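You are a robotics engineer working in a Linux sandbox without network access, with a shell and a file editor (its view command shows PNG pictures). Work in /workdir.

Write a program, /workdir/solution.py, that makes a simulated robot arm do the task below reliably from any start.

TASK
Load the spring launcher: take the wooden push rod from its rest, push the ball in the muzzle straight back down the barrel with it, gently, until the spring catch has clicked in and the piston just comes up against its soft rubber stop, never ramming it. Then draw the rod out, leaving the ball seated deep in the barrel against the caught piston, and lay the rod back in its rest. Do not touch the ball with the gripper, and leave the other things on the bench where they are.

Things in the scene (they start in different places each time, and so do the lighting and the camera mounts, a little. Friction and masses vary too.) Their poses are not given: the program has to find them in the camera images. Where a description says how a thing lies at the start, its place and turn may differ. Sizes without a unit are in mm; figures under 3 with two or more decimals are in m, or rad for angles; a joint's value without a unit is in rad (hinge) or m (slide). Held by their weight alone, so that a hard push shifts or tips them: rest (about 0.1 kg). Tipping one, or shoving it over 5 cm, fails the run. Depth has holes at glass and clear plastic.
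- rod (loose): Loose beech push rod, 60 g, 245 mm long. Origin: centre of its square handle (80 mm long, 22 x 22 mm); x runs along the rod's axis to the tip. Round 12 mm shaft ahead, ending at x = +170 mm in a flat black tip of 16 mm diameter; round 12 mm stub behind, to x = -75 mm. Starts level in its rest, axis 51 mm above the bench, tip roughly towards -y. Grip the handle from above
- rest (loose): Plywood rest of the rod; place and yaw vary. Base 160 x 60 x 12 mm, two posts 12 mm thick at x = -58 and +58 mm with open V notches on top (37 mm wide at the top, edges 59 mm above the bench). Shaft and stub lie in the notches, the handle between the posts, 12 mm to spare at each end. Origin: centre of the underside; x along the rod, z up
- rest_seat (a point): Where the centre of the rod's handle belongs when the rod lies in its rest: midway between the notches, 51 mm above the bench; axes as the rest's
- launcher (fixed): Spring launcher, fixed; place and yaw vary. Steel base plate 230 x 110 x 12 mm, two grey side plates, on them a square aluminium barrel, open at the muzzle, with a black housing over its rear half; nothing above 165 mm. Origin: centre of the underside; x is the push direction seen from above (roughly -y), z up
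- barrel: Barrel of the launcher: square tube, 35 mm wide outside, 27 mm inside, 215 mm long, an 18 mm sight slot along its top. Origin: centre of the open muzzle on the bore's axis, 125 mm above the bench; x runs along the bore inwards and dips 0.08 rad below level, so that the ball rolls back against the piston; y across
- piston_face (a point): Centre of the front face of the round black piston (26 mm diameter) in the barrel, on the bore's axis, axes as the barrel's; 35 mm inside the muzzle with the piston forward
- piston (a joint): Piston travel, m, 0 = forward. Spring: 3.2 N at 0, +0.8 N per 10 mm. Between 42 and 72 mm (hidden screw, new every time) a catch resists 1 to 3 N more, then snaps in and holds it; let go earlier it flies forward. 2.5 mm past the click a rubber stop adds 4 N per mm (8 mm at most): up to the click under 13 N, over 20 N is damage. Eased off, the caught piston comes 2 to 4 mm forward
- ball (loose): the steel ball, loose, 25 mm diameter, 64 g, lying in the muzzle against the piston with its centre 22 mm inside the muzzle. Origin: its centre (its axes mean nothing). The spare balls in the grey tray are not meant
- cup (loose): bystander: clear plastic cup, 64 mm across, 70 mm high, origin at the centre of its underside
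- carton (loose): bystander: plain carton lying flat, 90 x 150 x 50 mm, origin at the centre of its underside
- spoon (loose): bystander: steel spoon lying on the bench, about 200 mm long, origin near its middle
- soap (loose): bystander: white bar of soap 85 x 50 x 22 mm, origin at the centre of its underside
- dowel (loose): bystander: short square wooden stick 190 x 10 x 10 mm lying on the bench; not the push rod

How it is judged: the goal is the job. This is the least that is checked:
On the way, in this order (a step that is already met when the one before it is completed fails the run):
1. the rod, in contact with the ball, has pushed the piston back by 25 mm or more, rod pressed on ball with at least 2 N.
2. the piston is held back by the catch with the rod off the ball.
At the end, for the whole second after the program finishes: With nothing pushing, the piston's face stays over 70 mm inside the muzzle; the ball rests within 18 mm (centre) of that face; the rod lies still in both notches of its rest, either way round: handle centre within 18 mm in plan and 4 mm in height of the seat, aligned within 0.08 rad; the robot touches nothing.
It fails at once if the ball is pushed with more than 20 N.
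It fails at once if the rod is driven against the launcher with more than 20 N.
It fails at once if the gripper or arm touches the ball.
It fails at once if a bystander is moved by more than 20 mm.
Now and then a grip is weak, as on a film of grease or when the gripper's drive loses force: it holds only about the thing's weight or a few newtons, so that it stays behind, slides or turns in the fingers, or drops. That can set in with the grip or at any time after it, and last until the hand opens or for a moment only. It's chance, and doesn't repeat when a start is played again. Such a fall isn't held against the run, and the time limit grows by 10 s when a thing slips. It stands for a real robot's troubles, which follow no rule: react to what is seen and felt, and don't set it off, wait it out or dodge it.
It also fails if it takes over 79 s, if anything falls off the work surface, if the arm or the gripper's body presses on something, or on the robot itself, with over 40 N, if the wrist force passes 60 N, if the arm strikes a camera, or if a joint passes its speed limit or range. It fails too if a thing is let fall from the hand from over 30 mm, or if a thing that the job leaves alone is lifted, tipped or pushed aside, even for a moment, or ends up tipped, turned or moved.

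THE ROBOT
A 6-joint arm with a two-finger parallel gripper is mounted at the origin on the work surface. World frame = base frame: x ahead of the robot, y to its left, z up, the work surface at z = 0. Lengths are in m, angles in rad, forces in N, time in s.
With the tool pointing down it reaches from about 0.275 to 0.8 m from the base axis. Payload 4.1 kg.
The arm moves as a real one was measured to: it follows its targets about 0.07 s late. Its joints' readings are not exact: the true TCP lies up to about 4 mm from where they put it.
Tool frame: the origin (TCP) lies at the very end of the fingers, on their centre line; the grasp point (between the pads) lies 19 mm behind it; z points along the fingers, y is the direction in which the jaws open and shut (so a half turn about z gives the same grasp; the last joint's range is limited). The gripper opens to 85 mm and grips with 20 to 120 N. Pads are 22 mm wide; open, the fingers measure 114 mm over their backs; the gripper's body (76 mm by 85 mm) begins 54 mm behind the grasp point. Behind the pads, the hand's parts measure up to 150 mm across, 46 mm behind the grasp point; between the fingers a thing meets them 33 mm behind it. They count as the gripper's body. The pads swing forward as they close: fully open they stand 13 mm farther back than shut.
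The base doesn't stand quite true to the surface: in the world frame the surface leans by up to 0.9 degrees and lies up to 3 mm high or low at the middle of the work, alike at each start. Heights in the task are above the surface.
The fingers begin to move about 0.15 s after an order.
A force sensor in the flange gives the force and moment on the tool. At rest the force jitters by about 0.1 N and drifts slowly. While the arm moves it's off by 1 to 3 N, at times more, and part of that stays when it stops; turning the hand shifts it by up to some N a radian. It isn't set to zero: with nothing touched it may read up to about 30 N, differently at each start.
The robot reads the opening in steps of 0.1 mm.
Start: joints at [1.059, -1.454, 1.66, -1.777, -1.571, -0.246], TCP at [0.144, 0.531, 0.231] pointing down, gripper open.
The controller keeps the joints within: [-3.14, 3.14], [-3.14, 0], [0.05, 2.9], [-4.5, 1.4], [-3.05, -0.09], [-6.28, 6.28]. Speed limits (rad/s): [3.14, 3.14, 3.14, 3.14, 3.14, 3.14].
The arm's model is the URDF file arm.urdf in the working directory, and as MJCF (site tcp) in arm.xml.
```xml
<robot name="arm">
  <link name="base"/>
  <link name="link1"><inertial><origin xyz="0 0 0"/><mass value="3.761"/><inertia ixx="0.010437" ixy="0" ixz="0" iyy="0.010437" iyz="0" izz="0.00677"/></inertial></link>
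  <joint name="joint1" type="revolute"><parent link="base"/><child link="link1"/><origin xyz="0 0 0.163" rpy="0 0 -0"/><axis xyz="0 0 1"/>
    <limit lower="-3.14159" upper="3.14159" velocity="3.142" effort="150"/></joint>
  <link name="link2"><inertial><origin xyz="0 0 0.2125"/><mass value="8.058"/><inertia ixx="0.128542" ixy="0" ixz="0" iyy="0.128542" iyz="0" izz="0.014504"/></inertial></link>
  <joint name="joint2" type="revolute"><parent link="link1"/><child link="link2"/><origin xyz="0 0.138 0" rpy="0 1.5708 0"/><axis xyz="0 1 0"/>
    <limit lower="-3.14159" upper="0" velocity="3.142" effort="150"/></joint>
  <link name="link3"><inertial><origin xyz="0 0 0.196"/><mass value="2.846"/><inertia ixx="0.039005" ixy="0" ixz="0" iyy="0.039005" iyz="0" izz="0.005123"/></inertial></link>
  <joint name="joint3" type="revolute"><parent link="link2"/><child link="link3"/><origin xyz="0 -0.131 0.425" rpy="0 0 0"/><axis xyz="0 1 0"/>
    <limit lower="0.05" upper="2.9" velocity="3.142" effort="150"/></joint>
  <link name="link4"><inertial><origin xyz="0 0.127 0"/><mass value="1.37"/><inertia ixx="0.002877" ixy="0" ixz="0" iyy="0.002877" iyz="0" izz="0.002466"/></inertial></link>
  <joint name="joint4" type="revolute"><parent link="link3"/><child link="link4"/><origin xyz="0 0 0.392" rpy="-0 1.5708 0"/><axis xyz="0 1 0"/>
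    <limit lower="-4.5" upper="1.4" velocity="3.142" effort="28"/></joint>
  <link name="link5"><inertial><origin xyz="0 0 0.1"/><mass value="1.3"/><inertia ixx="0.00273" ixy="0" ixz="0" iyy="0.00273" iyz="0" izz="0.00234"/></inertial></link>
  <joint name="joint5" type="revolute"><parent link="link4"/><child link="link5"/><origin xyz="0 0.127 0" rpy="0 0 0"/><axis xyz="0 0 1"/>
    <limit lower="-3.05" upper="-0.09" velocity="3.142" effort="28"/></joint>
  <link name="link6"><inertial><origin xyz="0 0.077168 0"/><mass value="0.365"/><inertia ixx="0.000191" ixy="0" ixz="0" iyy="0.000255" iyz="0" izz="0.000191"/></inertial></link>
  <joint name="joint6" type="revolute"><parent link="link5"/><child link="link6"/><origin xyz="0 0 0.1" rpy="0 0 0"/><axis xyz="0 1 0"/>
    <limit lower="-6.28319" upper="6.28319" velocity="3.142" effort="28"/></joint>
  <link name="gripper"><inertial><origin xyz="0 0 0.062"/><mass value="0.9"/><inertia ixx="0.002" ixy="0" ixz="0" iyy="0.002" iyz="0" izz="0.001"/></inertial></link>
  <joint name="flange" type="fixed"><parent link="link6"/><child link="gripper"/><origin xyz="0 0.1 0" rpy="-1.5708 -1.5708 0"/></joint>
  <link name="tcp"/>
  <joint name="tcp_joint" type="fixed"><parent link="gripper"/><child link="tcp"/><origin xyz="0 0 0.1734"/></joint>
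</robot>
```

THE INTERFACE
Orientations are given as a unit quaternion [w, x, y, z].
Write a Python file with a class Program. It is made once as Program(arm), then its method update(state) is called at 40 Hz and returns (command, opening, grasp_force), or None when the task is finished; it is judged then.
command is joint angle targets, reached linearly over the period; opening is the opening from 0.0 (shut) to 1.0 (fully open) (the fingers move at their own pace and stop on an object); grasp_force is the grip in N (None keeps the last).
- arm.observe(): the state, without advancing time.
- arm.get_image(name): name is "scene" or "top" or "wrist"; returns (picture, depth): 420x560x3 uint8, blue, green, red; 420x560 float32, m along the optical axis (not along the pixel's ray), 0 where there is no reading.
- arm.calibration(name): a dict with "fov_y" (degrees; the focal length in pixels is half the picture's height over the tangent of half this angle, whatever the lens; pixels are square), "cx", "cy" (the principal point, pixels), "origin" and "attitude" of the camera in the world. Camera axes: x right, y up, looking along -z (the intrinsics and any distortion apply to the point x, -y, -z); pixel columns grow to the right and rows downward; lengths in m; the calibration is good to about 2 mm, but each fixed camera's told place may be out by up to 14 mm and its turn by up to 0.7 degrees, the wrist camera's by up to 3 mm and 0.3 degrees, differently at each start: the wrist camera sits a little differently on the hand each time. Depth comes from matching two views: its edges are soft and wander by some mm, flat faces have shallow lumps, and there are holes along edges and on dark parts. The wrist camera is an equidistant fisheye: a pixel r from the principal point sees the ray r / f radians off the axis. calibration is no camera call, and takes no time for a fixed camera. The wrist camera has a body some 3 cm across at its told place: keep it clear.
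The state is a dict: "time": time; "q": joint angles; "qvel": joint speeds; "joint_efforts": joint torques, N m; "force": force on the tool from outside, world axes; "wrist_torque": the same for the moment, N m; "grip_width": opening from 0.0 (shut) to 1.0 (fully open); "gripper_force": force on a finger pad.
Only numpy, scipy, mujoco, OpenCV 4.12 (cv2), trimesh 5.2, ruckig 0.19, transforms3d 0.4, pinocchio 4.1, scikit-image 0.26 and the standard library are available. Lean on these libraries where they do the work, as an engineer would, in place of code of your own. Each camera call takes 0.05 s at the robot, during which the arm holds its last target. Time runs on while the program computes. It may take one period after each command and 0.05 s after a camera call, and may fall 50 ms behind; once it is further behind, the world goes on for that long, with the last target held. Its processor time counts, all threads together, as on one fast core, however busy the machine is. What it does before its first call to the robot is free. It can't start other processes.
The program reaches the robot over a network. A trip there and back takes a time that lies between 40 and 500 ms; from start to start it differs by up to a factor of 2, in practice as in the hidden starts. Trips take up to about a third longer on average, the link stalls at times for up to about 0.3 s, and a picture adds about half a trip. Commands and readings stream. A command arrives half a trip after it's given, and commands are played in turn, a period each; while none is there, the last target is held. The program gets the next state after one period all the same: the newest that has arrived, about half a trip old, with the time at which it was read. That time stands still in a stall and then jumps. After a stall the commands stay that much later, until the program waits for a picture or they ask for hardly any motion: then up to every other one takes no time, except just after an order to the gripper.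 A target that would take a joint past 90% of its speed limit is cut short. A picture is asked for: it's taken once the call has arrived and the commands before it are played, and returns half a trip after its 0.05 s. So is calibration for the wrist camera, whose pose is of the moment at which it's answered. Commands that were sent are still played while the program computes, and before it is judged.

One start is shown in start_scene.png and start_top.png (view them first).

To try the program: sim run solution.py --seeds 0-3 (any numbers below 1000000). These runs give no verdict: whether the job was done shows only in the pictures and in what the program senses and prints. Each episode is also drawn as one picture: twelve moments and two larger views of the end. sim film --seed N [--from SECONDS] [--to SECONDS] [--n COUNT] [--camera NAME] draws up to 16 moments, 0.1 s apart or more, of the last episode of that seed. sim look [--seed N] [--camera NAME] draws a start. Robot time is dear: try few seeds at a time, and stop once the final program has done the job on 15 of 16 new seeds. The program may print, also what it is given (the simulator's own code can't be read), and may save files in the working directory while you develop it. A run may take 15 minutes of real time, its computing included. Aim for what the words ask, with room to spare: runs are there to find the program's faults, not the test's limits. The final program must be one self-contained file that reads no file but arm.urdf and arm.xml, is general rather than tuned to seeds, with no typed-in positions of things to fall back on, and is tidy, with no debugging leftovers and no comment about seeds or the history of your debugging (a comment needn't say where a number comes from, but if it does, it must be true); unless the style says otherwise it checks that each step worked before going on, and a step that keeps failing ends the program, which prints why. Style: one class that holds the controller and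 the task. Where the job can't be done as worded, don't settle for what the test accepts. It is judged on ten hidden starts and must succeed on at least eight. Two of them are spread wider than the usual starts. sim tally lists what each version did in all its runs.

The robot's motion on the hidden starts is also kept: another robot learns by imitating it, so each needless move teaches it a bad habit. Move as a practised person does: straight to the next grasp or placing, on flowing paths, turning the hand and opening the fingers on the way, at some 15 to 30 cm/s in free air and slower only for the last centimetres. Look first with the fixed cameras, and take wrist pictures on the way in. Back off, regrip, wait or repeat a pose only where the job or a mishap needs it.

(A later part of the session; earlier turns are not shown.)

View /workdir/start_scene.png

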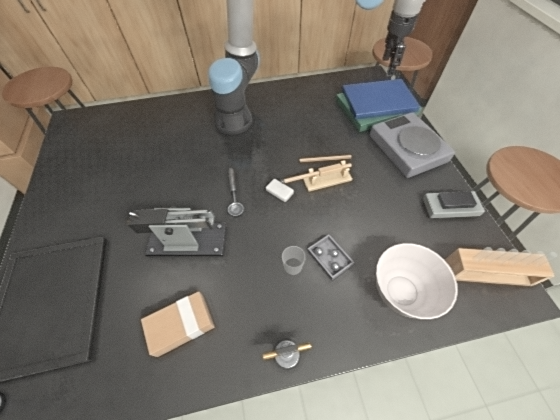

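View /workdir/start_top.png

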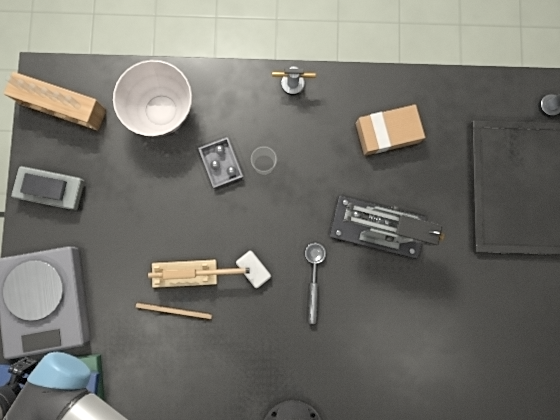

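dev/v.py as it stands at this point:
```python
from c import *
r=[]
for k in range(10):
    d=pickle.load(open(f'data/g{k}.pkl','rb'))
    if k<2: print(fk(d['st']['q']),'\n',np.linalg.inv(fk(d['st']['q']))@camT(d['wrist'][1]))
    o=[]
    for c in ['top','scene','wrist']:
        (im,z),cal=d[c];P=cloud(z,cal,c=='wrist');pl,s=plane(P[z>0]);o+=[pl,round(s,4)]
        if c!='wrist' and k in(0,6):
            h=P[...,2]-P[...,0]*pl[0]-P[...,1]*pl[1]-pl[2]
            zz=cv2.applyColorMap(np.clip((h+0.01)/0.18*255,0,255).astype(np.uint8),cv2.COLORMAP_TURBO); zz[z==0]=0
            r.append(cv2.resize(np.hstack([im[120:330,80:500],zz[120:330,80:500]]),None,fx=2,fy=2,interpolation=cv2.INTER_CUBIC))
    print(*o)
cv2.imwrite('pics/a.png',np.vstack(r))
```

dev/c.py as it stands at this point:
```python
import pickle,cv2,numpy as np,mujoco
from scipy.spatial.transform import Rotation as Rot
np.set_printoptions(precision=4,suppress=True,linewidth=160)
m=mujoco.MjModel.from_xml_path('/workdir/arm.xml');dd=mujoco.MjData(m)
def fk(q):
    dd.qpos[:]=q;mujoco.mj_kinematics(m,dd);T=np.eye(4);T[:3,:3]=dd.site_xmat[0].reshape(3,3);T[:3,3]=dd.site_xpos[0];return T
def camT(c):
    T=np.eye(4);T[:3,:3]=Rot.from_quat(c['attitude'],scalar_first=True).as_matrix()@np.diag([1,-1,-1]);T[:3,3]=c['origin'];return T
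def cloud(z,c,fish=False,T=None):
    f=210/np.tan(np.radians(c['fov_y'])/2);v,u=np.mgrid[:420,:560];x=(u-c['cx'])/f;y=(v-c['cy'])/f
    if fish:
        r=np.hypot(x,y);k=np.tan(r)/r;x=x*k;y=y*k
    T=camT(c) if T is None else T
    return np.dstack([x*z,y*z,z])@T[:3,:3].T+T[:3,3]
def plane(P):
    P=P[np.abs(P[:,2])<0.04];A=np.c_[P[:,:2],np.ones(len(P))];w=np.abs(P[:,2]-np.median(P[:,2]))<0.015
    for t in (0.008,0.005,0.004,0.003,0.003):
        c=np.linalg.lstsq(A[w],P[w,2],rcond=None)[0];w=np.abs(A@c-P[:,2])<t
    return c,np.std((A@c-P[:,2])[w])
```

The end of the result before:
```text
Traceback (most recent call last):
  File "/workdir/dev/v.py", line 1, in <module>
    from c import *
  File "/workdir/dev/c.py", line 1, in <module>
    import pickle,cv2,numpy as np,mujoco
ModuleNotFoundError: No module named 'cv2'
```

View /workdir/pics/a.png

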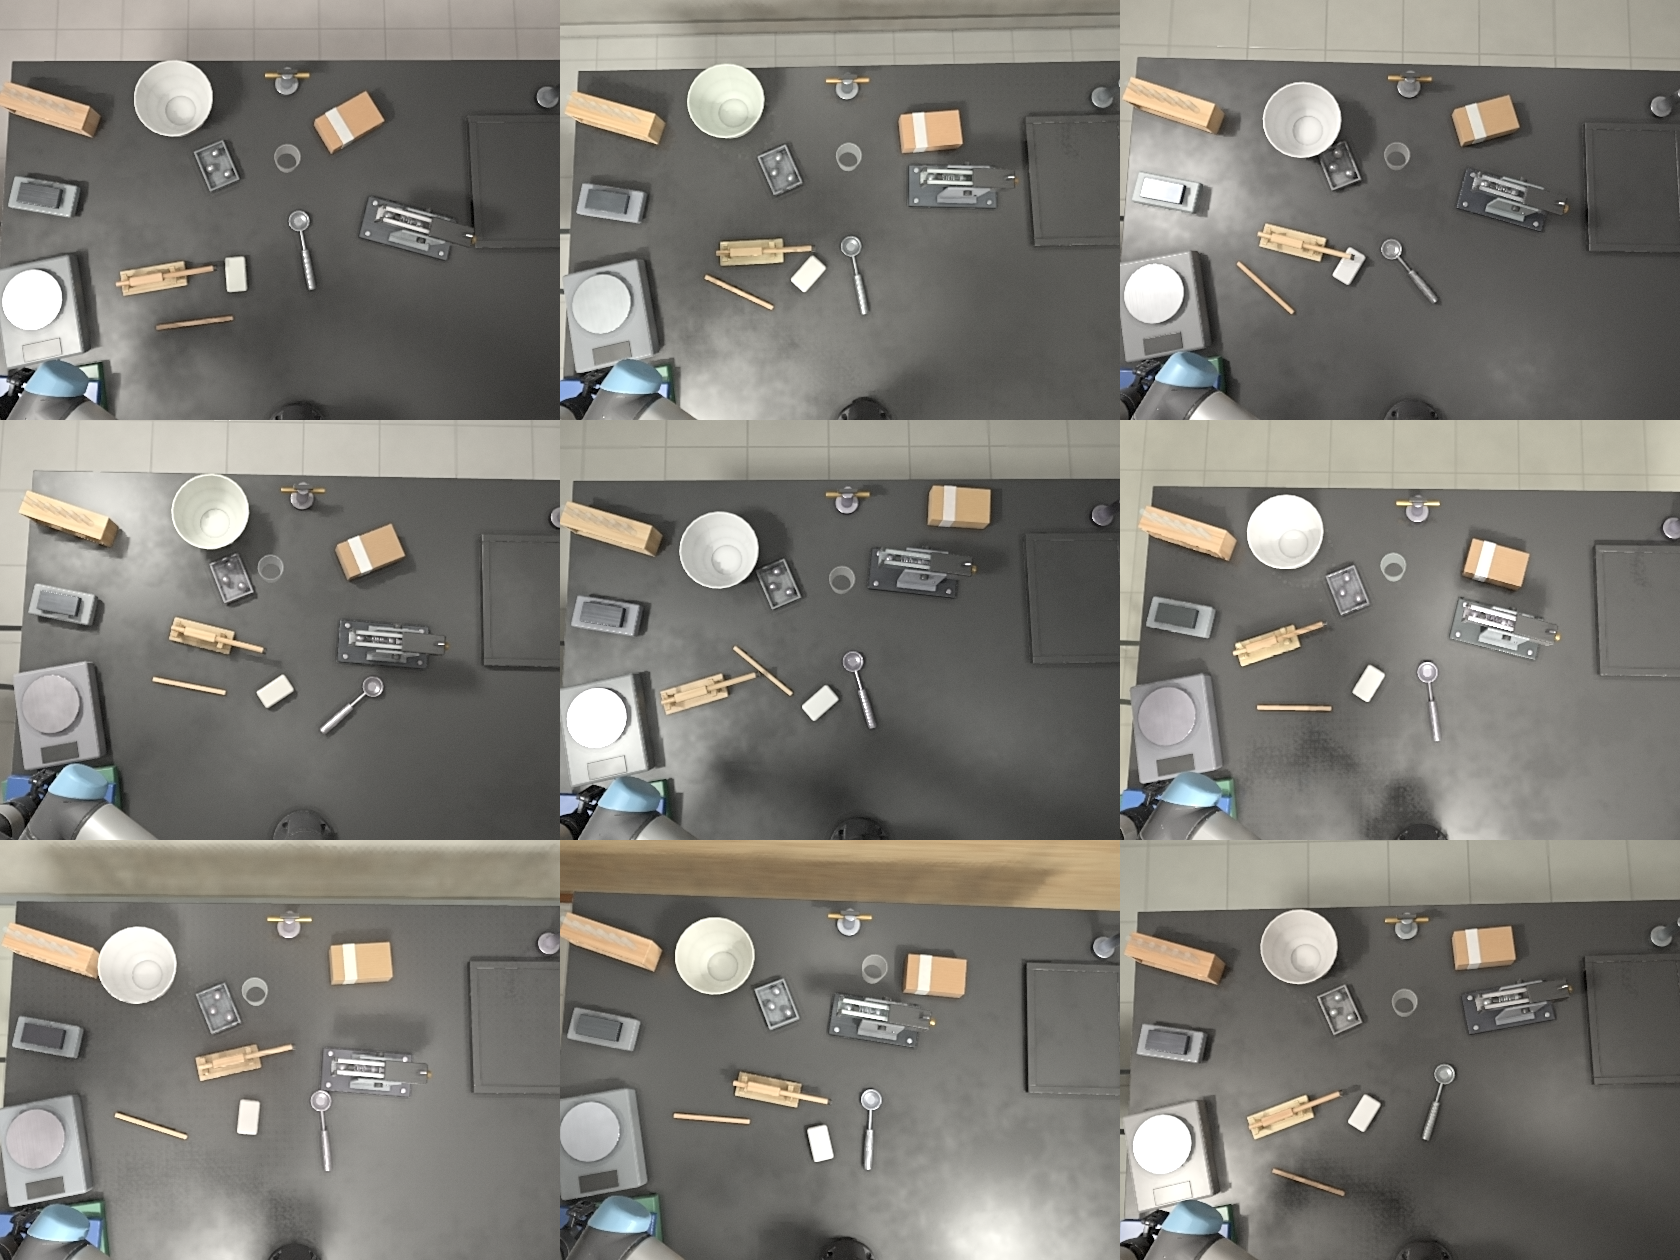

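```bash
cd /workdir; python3 dev/v.py
```

View /workdir/pics/a.png

```text
[[ 0.2627  0.9649 -0.      0.1445]
 [ 0.9649 -0.2627 -0.      0.5307]
 [-0.      0.     -1.      0.2313]
 [ 0.      0.      0.      1.    ]] 
 [[-0.0003 -0.9665 -0.2567  0.0657]
 [ 1.     -0.0002 -0.0002  0.014 ]
 [ 0.0001 -0.2567  0.9665 -0.142 ]
 [ 0.      0.      0.      1.    ]]
[ 0.0062  0.0061 -0.0031] 0.0016 [0.0011 0.0123 0.009 ] 0.0014 [ 0.0048  0.0075 -0.0086] 0.0008
[[ 0.2627  0.9649 -0.      0.1445]
 [ 0.9649 -0.2627 -0.      0.5307]
 [-0.      0.     -1.      0.2313]
 [ 0.      0.      0.      1.    ]] 
 [[-0.0002 -0.9665 -0.2567  0.0657]
 [ 1.     -0.0002 -0.0002  0.014 ]
 [ 0.0001 -0.2567  0.9665 -0.142 ]
 [ 0.      0.      0.      1.    ]]
[ 0.0058  0.014  -0.0105] 0.0016 [ 0.011  0.01  -0.021] 0.0014 [ 0.0076  0.0063 -0.0052] 0.0008
[ 0.0133  0.0062 -0.0058] 0.0016 [ 0.009   0.0151 -0.0173] 0.0014 [ 0.0114  0.0068 -0.0081] 0.0009
[ 0.0063 -0.0041  0.0066] 0.0016 [ 0.0117 -0.     -0.0126] 0.0014 [ 0.0064  0.0065 -0.006 ] 0.0008
[ 0.0077  0.0046 -0.0193] 0.0016 [ 0.004  -0.0011 -0.0008] 0.0014 [ 0.0096  0.0075 -0.0093] 0.0009
[ 0.0044  0.0046 -0.0161] 0.0016 [0.0027 0.0045 0.0026] 0.0014 [ 0.0078  0.0063 -0.0089] 0.0008
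[ 0.0108 -0.0045 -0.0012] 0.0016 [ 0.0137  0.0055 -0.0025] 0.0014 [ 0.007   0.0062 -0.0045] 0.0008
[ 0.0093  0.003  -0.0107] 0.0016 [ 0.0157 -0.0046 -0.0143] 0.0014 [ 0.0113  0.0058 -0.0063] 0.0008
[ 0.0104  0.0029 -0.0062] 0.0016 [ 0.0128  0.0128 -0.0153] 0.0014 [ 0.0108  0.0101 -0.0098] 0.0008
[ 0.017   0.0029 -0.0155] 0.0016 [ 0.0022  0.0076 -0.0003] 0.0014 [ 0.0092  0.0044 -0.0057] 0.0008
```

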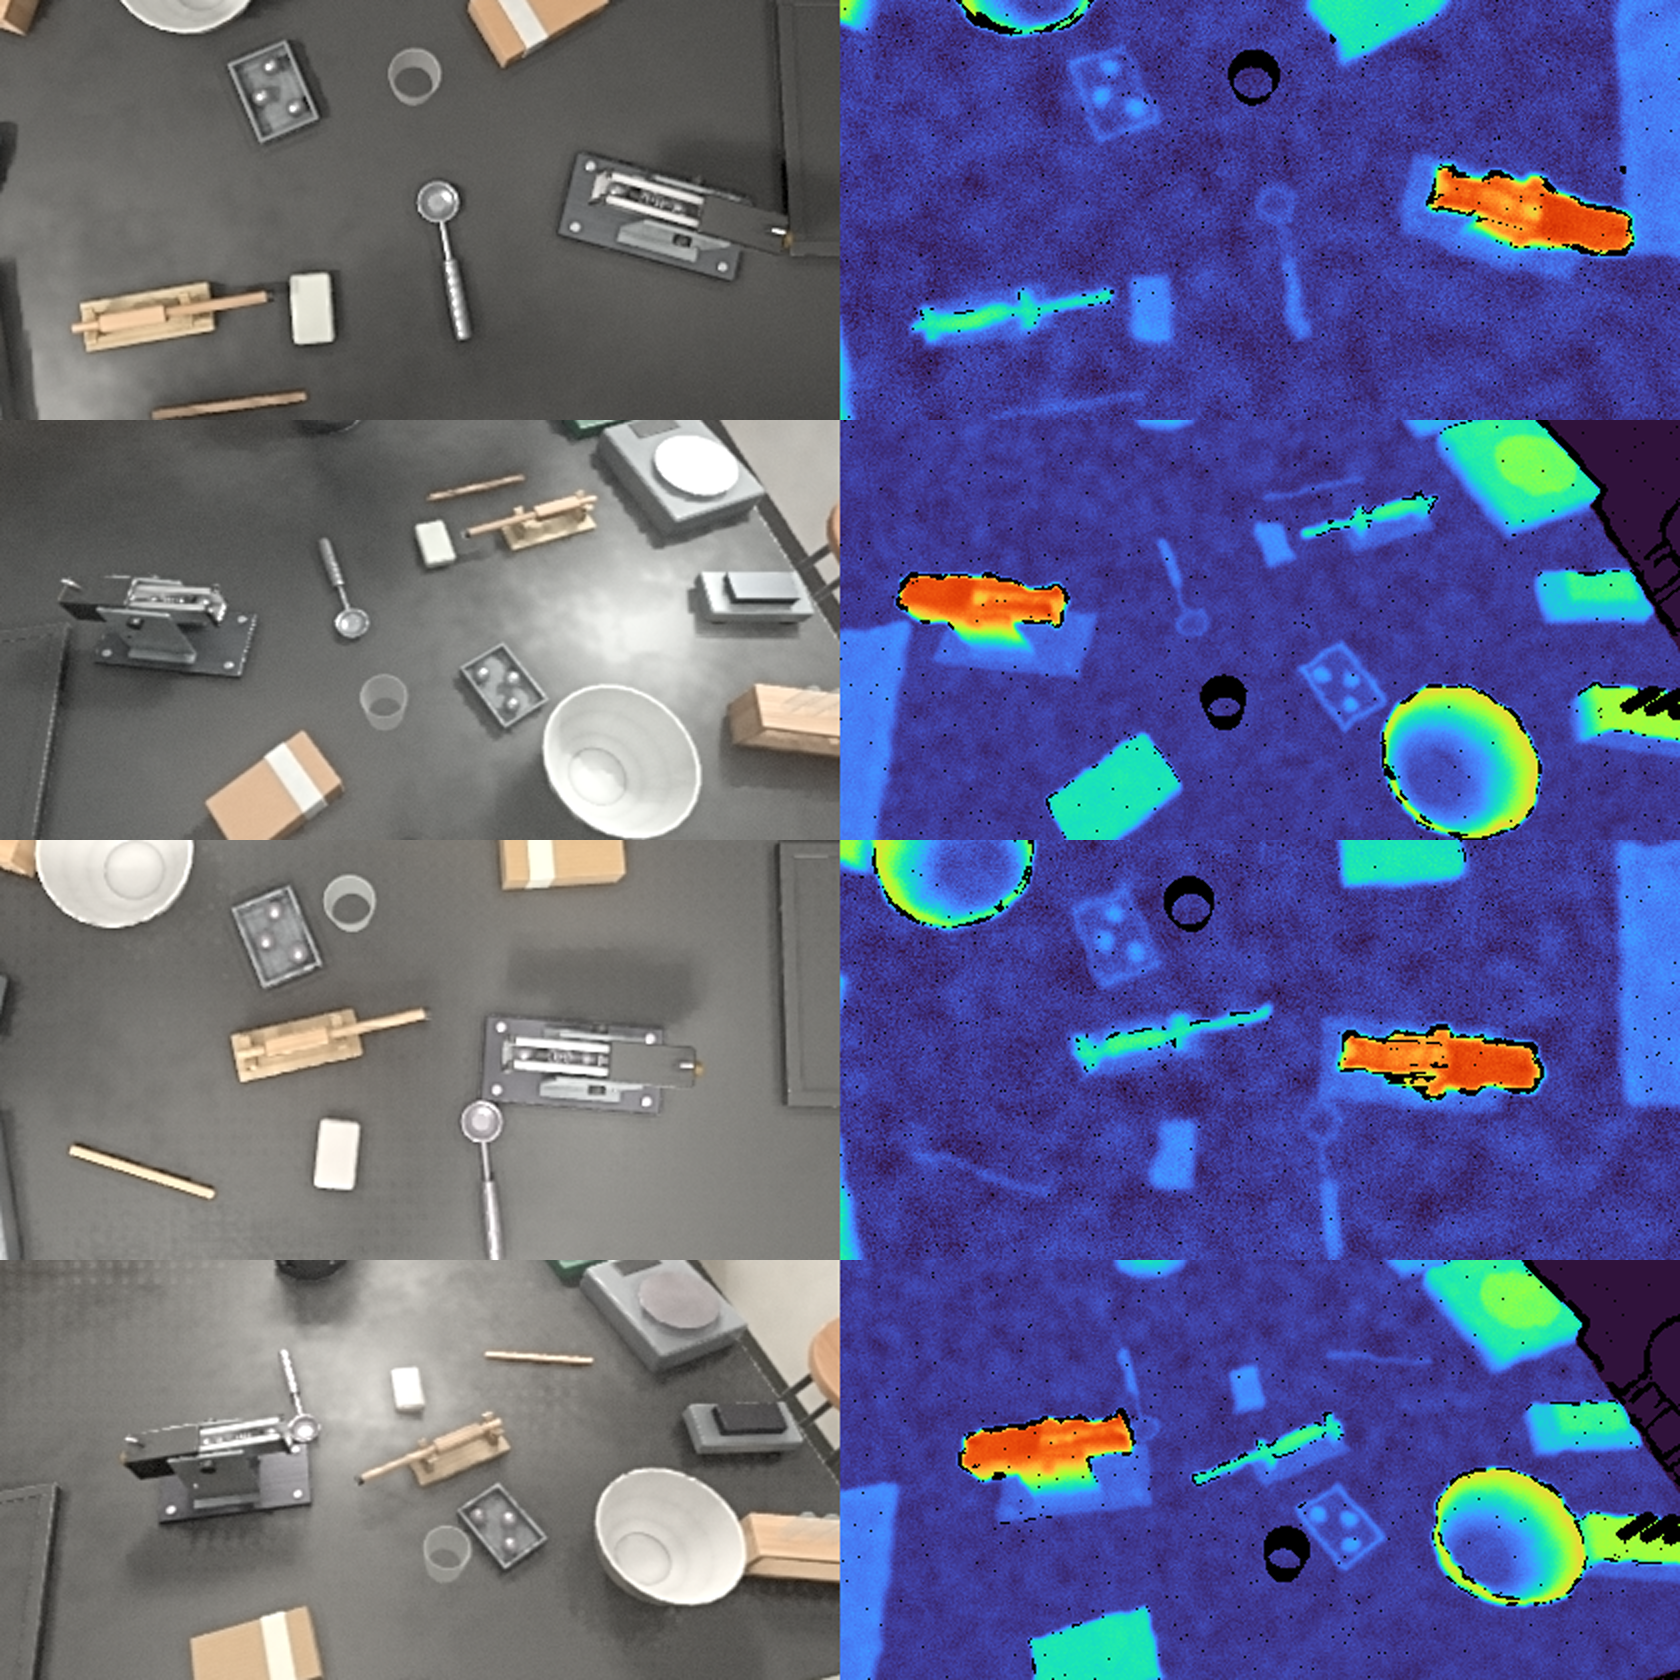

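```bash
cd /workdir; cat > dev/explore.py <<'E'
import numpy as np, pickle, os, mujoco, cv2
from scipy.spatial.transform import Rotation as Rot
m=mujoco.MjModel.from_xml_path('arm.xml');dd=mujoco.MjData(m)
def fk(q):
    dd.qpos[:]=q;mujoco.mj_kinematics(m,dd);T=np.eye(4);T[:3,:3]=dd.site_xmat[0].reshape(3,3);T[:3,3]=dd.site_xpos[0];return T
def ik(T,q):
    q=q.copy();J=np.zeros((6,6))
    for i in range(10):
        C=fk(q);e=np.r_[T[:3,3]-C[:3,3],cv2.Rodrigues(T[:3,:3]@C[:3,:3].T)[0].ravel()]
        if np.abs(e).max()<2e-5:break
        mujoco.mj_comPos(m,dd);mujoco.mj_jacSite(m,dd,J[:3],J[3:],0);q+=np.linalg.solve(J,e)
    return q
def camT(c):
    T=np.eye(4);T[:3,:3]=Rot.from_quat(c['attitude'],scalar_first=True).as_matrix()@np.diag([1,-1,-1]);T[:3,3]=c['origin'];return T
def cloud(z,c):
    f=210/np.tan(np.radians(c['fov_y'])/2);v,u=np.mgrid[:420,:560];x=(u-c['cx'])/f;y=(v-c['cy'])/f
    T=camT(c);return np.dstack([x*z,y*z,z])@T[:3,:3].T+T[:3,3]
def plane(P):
    P=P[np.abs(P[:,2])<0.04];A=np.c_[P[:,:2],np.ones(len(P))];w=np.abs(P[:,2]-np.median(P[:,2]))<0.015
    for t in (0.008,0.005,0.004,0.003,0.003):
        c=np.linalg.lstsq(A[w],P[w,2],rcond=None)[0];w=np.abs(A@c-P[:,2])<t
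    return c
def pose(p,yaw=0,pitch=0):
    T=np.eye(4);T[:3,:3]=Rot.from_euler('ZY',[yaw,pitch]).as_matrix();T[:3,3]=p;return T
def bars(mask,P):
    n,l=cv2.connectedComponents(cv2.dilate(mask.astype(np.uint8),np.ones((3,3),np.uint8)))
    for i in range(1,n):
        p=P[(l==i)&mask][:,:2]
        if len(p)<80:continue
        c=p.mean(0);a=np.linalg.svd(p-c,full_matrices=False)[2][0];a=a*-np.sign(a[1]);s=(p-c)@a;w=(p-c)@[-a[1],a[0]]
        lo,hi=np.percentile(s,[0.5,99.5]);yield c+a*lo,np.arctan2(a[1],a[0]),hi-lo,w.std()
t=np.radians(30)
G=np.eye(4);G[:3,:3]=np.array([[np.cos(t),0,np.sin(t)],[0,-1,0],[np.sin(t),0,-np.cos(t)]]);G[:3,3]=np.array([0.022,0,0])+G[:3,2]*0.014
class Program:
    def __init__(s, arm):
        s.arm=arm;s.st=arm.observe();s.q=s.st['q'].copy();s.op=1.0;s.g=s.run();s.log=[];s.pics=[]
    def update(s,st):
        s.st=st;s.log.append((st,s.q.copy()))
        try: next(s.g)
        except StopIteration:
            pickle.dump((s.pics,s.log),open('/workdir/data/e%d.pkl'%len(os.listdir('/workdir/data')),'wb'));return None
        return s.q,s.op,60
    def move(s,T,dur):
        A=fk(s.q);r=Rot.from_matrix(T[:3,:3]@A[:3,:3].T).as_rotvec();n=int(dur*40)
        for i in range(1,n+1):
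            u=i/n;u=u**3*(10-15*u+6*u*u);C=np.eye(4);C[:3,3]=A[:3,3]+u*(T[:3,3]-A[:3,3]);C[:3,:3]=Rot.from_rotvec(r*u).as_matrix()@A[:3,:3]
            s.q=ik(C,s.q);yield
    def pic(s,c='wrist'):
        im=s.arm.get_image(c);st=s.arm.observe();cal=s.arm.calibration(c);s.pics.append((c,im,cal,st,s.q.copy()));return im,cal
    def run(s):
        (im,z),cal=s.pic('top');P=cloud(z,cal);pl=plane(P[z>0][::7]);h=P[...,2]-P[...,0]*pl[0]-P[...,1]*pl[1]-pl[2]
        L=[b for b in bars((h>.115)&(h<.175)&(z>0),P) if .19<b[2]<.27 and b[3]<.025];print(L)
        R=[b for b in bars((h>.035)&(h<.07)&(z>0),P) if .21<b[2]<.27 and b[3]<.012];print(R)
        rod=pose([*R[0][0],0.051],R[0][1])@pose([.075,0,0]);bar=pose([*L[0][0],.125],L[0][1])
        s.op=.6
        yield from s.move(rod@pose([-.02,0,.09])@G,2.4);s.pic()
        yield from s.move(bar@pose([-.19,.04,.08])@G,2);s.pic()
        yield from s.move(bar@pose([-.185,0,.0],0,.08)@G,1);s.pic()
        yield from s.move(bar@pose([-.09,0,.0],0,.08)@G,1);s.pic()
        yield from s.move(bar@pose([-.02,0,.1],0,.08)@G,1.2);s.pic()
        yield from s.move(bar@pose([-.15,0,.1],0,-.2)@G,1.2);s.pic()
E
sim run dev/explore.py --seeds 0; ls data;  cat > dev/v.py <<'E'
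from c import *
import sys
pics,log=pickle.load(open(sys.argv[1],'rb'))
r=[]
for c,(im,z),cal,st,q in pics[1:]:
    P=cloud(z,cal,True);pl,s=plane(P[z>0]);print(pl,s,st['time'],np.abs(st['q']-q).max(),st['force'])
    h=P[...,2]-P[...,0]*pl[0]-P[...,1]*pl[1]-pl[2]
    zz=cv2.applyColorMap(np.clip((h+0.01)/0.18*255,0,255).astype(np.uint8),cv2.COLORMAP_TURBO); zz[z==0]=0
    r.append(np.vstack([im,zz]))
cv2.imwrite('pics/a.png',np.vstack([np.hstack(r[:3]),np.hstack(r[3:6])]))
E
python3 dev/v.py data/e10.pkl
```

View /workdir/pics/a.png

```text
seed 0: ran (11.91 s)
  peaks (forces smoothed over 0.04 s; joint_speed as a share of its limit): {'wrist_N': 2.47, 'joint_speed': 0.61}
  printed:
    [(array([ 0.52868781, -0.19024239]), np.float64(-1.8559814513158677), np.float64(0.21715376025756158), np.float64(0.015419289465691738))]
    [(array([0.37553239, 0.43710433]), np.float64(-1.429857462887661), np.float64(0.2365406676380662), np.float64(0.007414643284175917))]
seed 0 drawn, picture: /workdir/pics/film_11_0.png
1 run
e10.pkl
g0.pkl
g1.pkl
g2.pkl
g3.pkl
g4.pkl
g5.pkl
g6.pkl
g7.pkl
g8.pkl
g9.pkl
[ 0.01    0.0061 -0.0088] 0.0007300368763414552 2.7083 9.24464096709876e-05 [  8.0043   3.2404 -21.6737]
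[ 0.011   0.0047 -0.0088] 0.0007948177423571595 4.975 0.00011550464954440676 [  4.9466   3.3173 -22.333 ]
[ 0.0124  0.0049 -0.0095] 0.0007061699150128712 6.2333 0.00010440124286126284 [  5.619    3.0495 -22.1782]
[ 0.0119  0.004  -0.009 ] 0.0007100714378411383 7.5 0.00013560319503813645 [  5.7763   2.5822 -22.371 ]
[ 0.0114  0.0038 -0.0091] 0.000808334536161731 8.9667 9.459910261266913e-05 [  4.996    3.0459 -22.17  ]
[ 0.0093  0.0043 -0.0081] 0.0008925602460623105 10.475 0.00015645910996721357 [  5.4582   3.6455 -20.3268]
```

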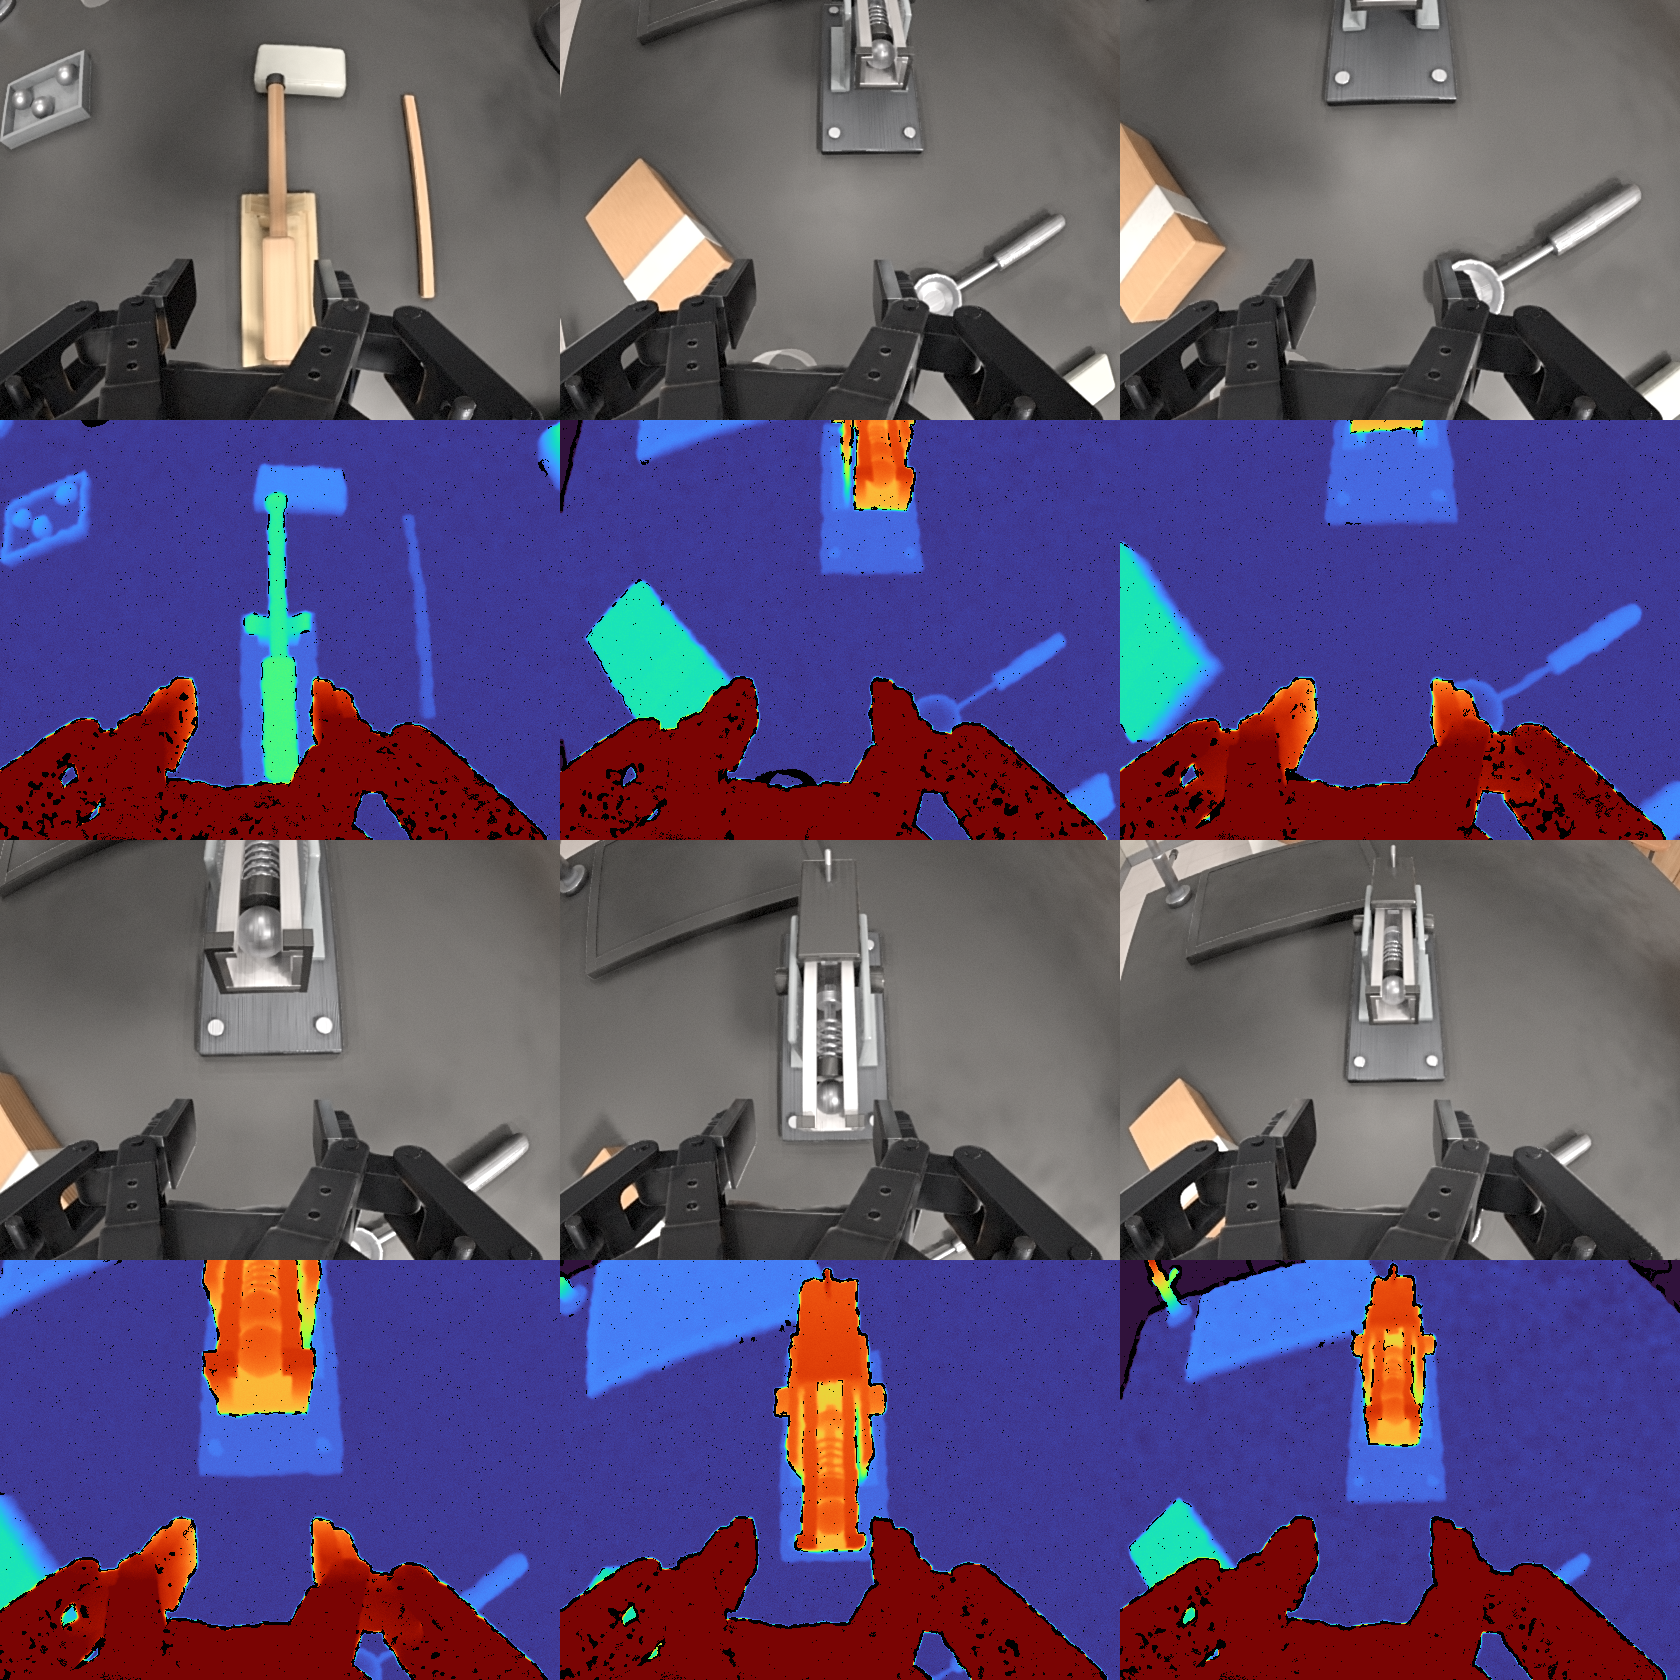

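```bash
cd /workdir; cat > dev/v2.py <<'E'
from c import *
import matplotlib; 
E
python3 -c "import matplotlib; print(matplotlib.__version__)"; cat > dev/v2.py <<'E'
from c import *
pics,log=pickle.load(open('data/e10.pkl','rb'))
def pose(p,yaw=0,pitch=0):
    T=np.eye(4);T[:3,:3]=Rot.from_euler('ZY',[yaw,pitch]).as_matrix();T[:3,3]=p;return T
B=pose([0.52868781, -0.19024239,0],-1.85598)
rows=[]
S=4
def draw(a,b,col,ra,rb):
    im=np.full((int((rb[1]-rb[0])*S),int((ra[1]-ra[0])*S),3),(60,30,30),np.uint8)
    for g in range(-200,300,10):
        cv2.line(im,(int((g-ra[0])*S),0),(int((g-ra[0])*S),2000),(90,60,60) if g%50 else (0,120,0),1)
        cv2.line(im,(0,int((rb[1]-g)*S)),(2000,int((rb[1]-g)*S)),(90,60,60) if g%50 else (0,120,0),1)
    u=((a-ra[0])*S).astype(int);v=((rb[1]-b)*S).astype(int);ok=(u>=0)&(u<im.shape[1]-1)&(v>=0)&(v<im.shape[0]-1)
    for du in (0,1):
        for dv in (0,1): im[v[ok]+dv,u[ok]+du]=col[ok]
    return im
for i in (2,4,5,6):
    c,(im,z),cal,st,q=pics[i]
    P=cloud(z,cal,True);pl,s=plane(P[z>0]);P[...,2]-=P[...,0]*pl[0]+P[...,1]*pl[1]+pl[2]
    ok=z>0.16;p=(P[ok]-B[:3,3])@B[:3,:3]*1000;col=im[ok];o=np.argsort(p[:,2]);p=p[o];col=col[o]
    k=(np.abs(p[:,1])<60)&(p[:,2]>6)
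    a=draw(p[k,0],p[k,1],col[k],(-50,190),(-60,60))
    k=(p[:,2]>90)&(p[:,2]<170)
    cc=cv2.applyColorMap(np.clip((p[:,1]+40)/80*255,0,255).astype(np.uint8),cv2.COLORMAP_TURBO)[:,0]
    b=draw(p[k,0],p[k,2],cc[k],(-20,100),(60,180))
    cc=cv2.applyColorMap(np.clip((p[:,0]+10)/80*255,0,255).astype(np.uint8),cv2.COLORMAP_TURBO)[:,0];k&=p[:,0]<70
    c=draw(p[k,1],p[k,2],cc[k],(-40,40),(60,180))
    rows.append(np.hstack([a,b,c]))
cv2.imwrite('pics/a.png',np.vstack(rows))
cv2.imwrite('pics/b.png',np.hstack([cv2.resize(pics[i][1][0][y:y+220,x:x+160],None,fx=4,fy=4,interpolation=cv2.INTER_CUBIC) for i,x,y in((4,190,0),(6,195,30),(2,240,0))]))
E
python3 dev/v2.py
```

View /workdir/pics/a.png

View /workdir/pics/b.png

```text
Traceback (most recent call last):
  File "<string>", line 1, in <module>
    import matplotlib; print(matplotlib.__version__)
    ^^^^^^^^^^^^^^^^^
ModuleNotFoundError: No module named 'matplotlib'
```

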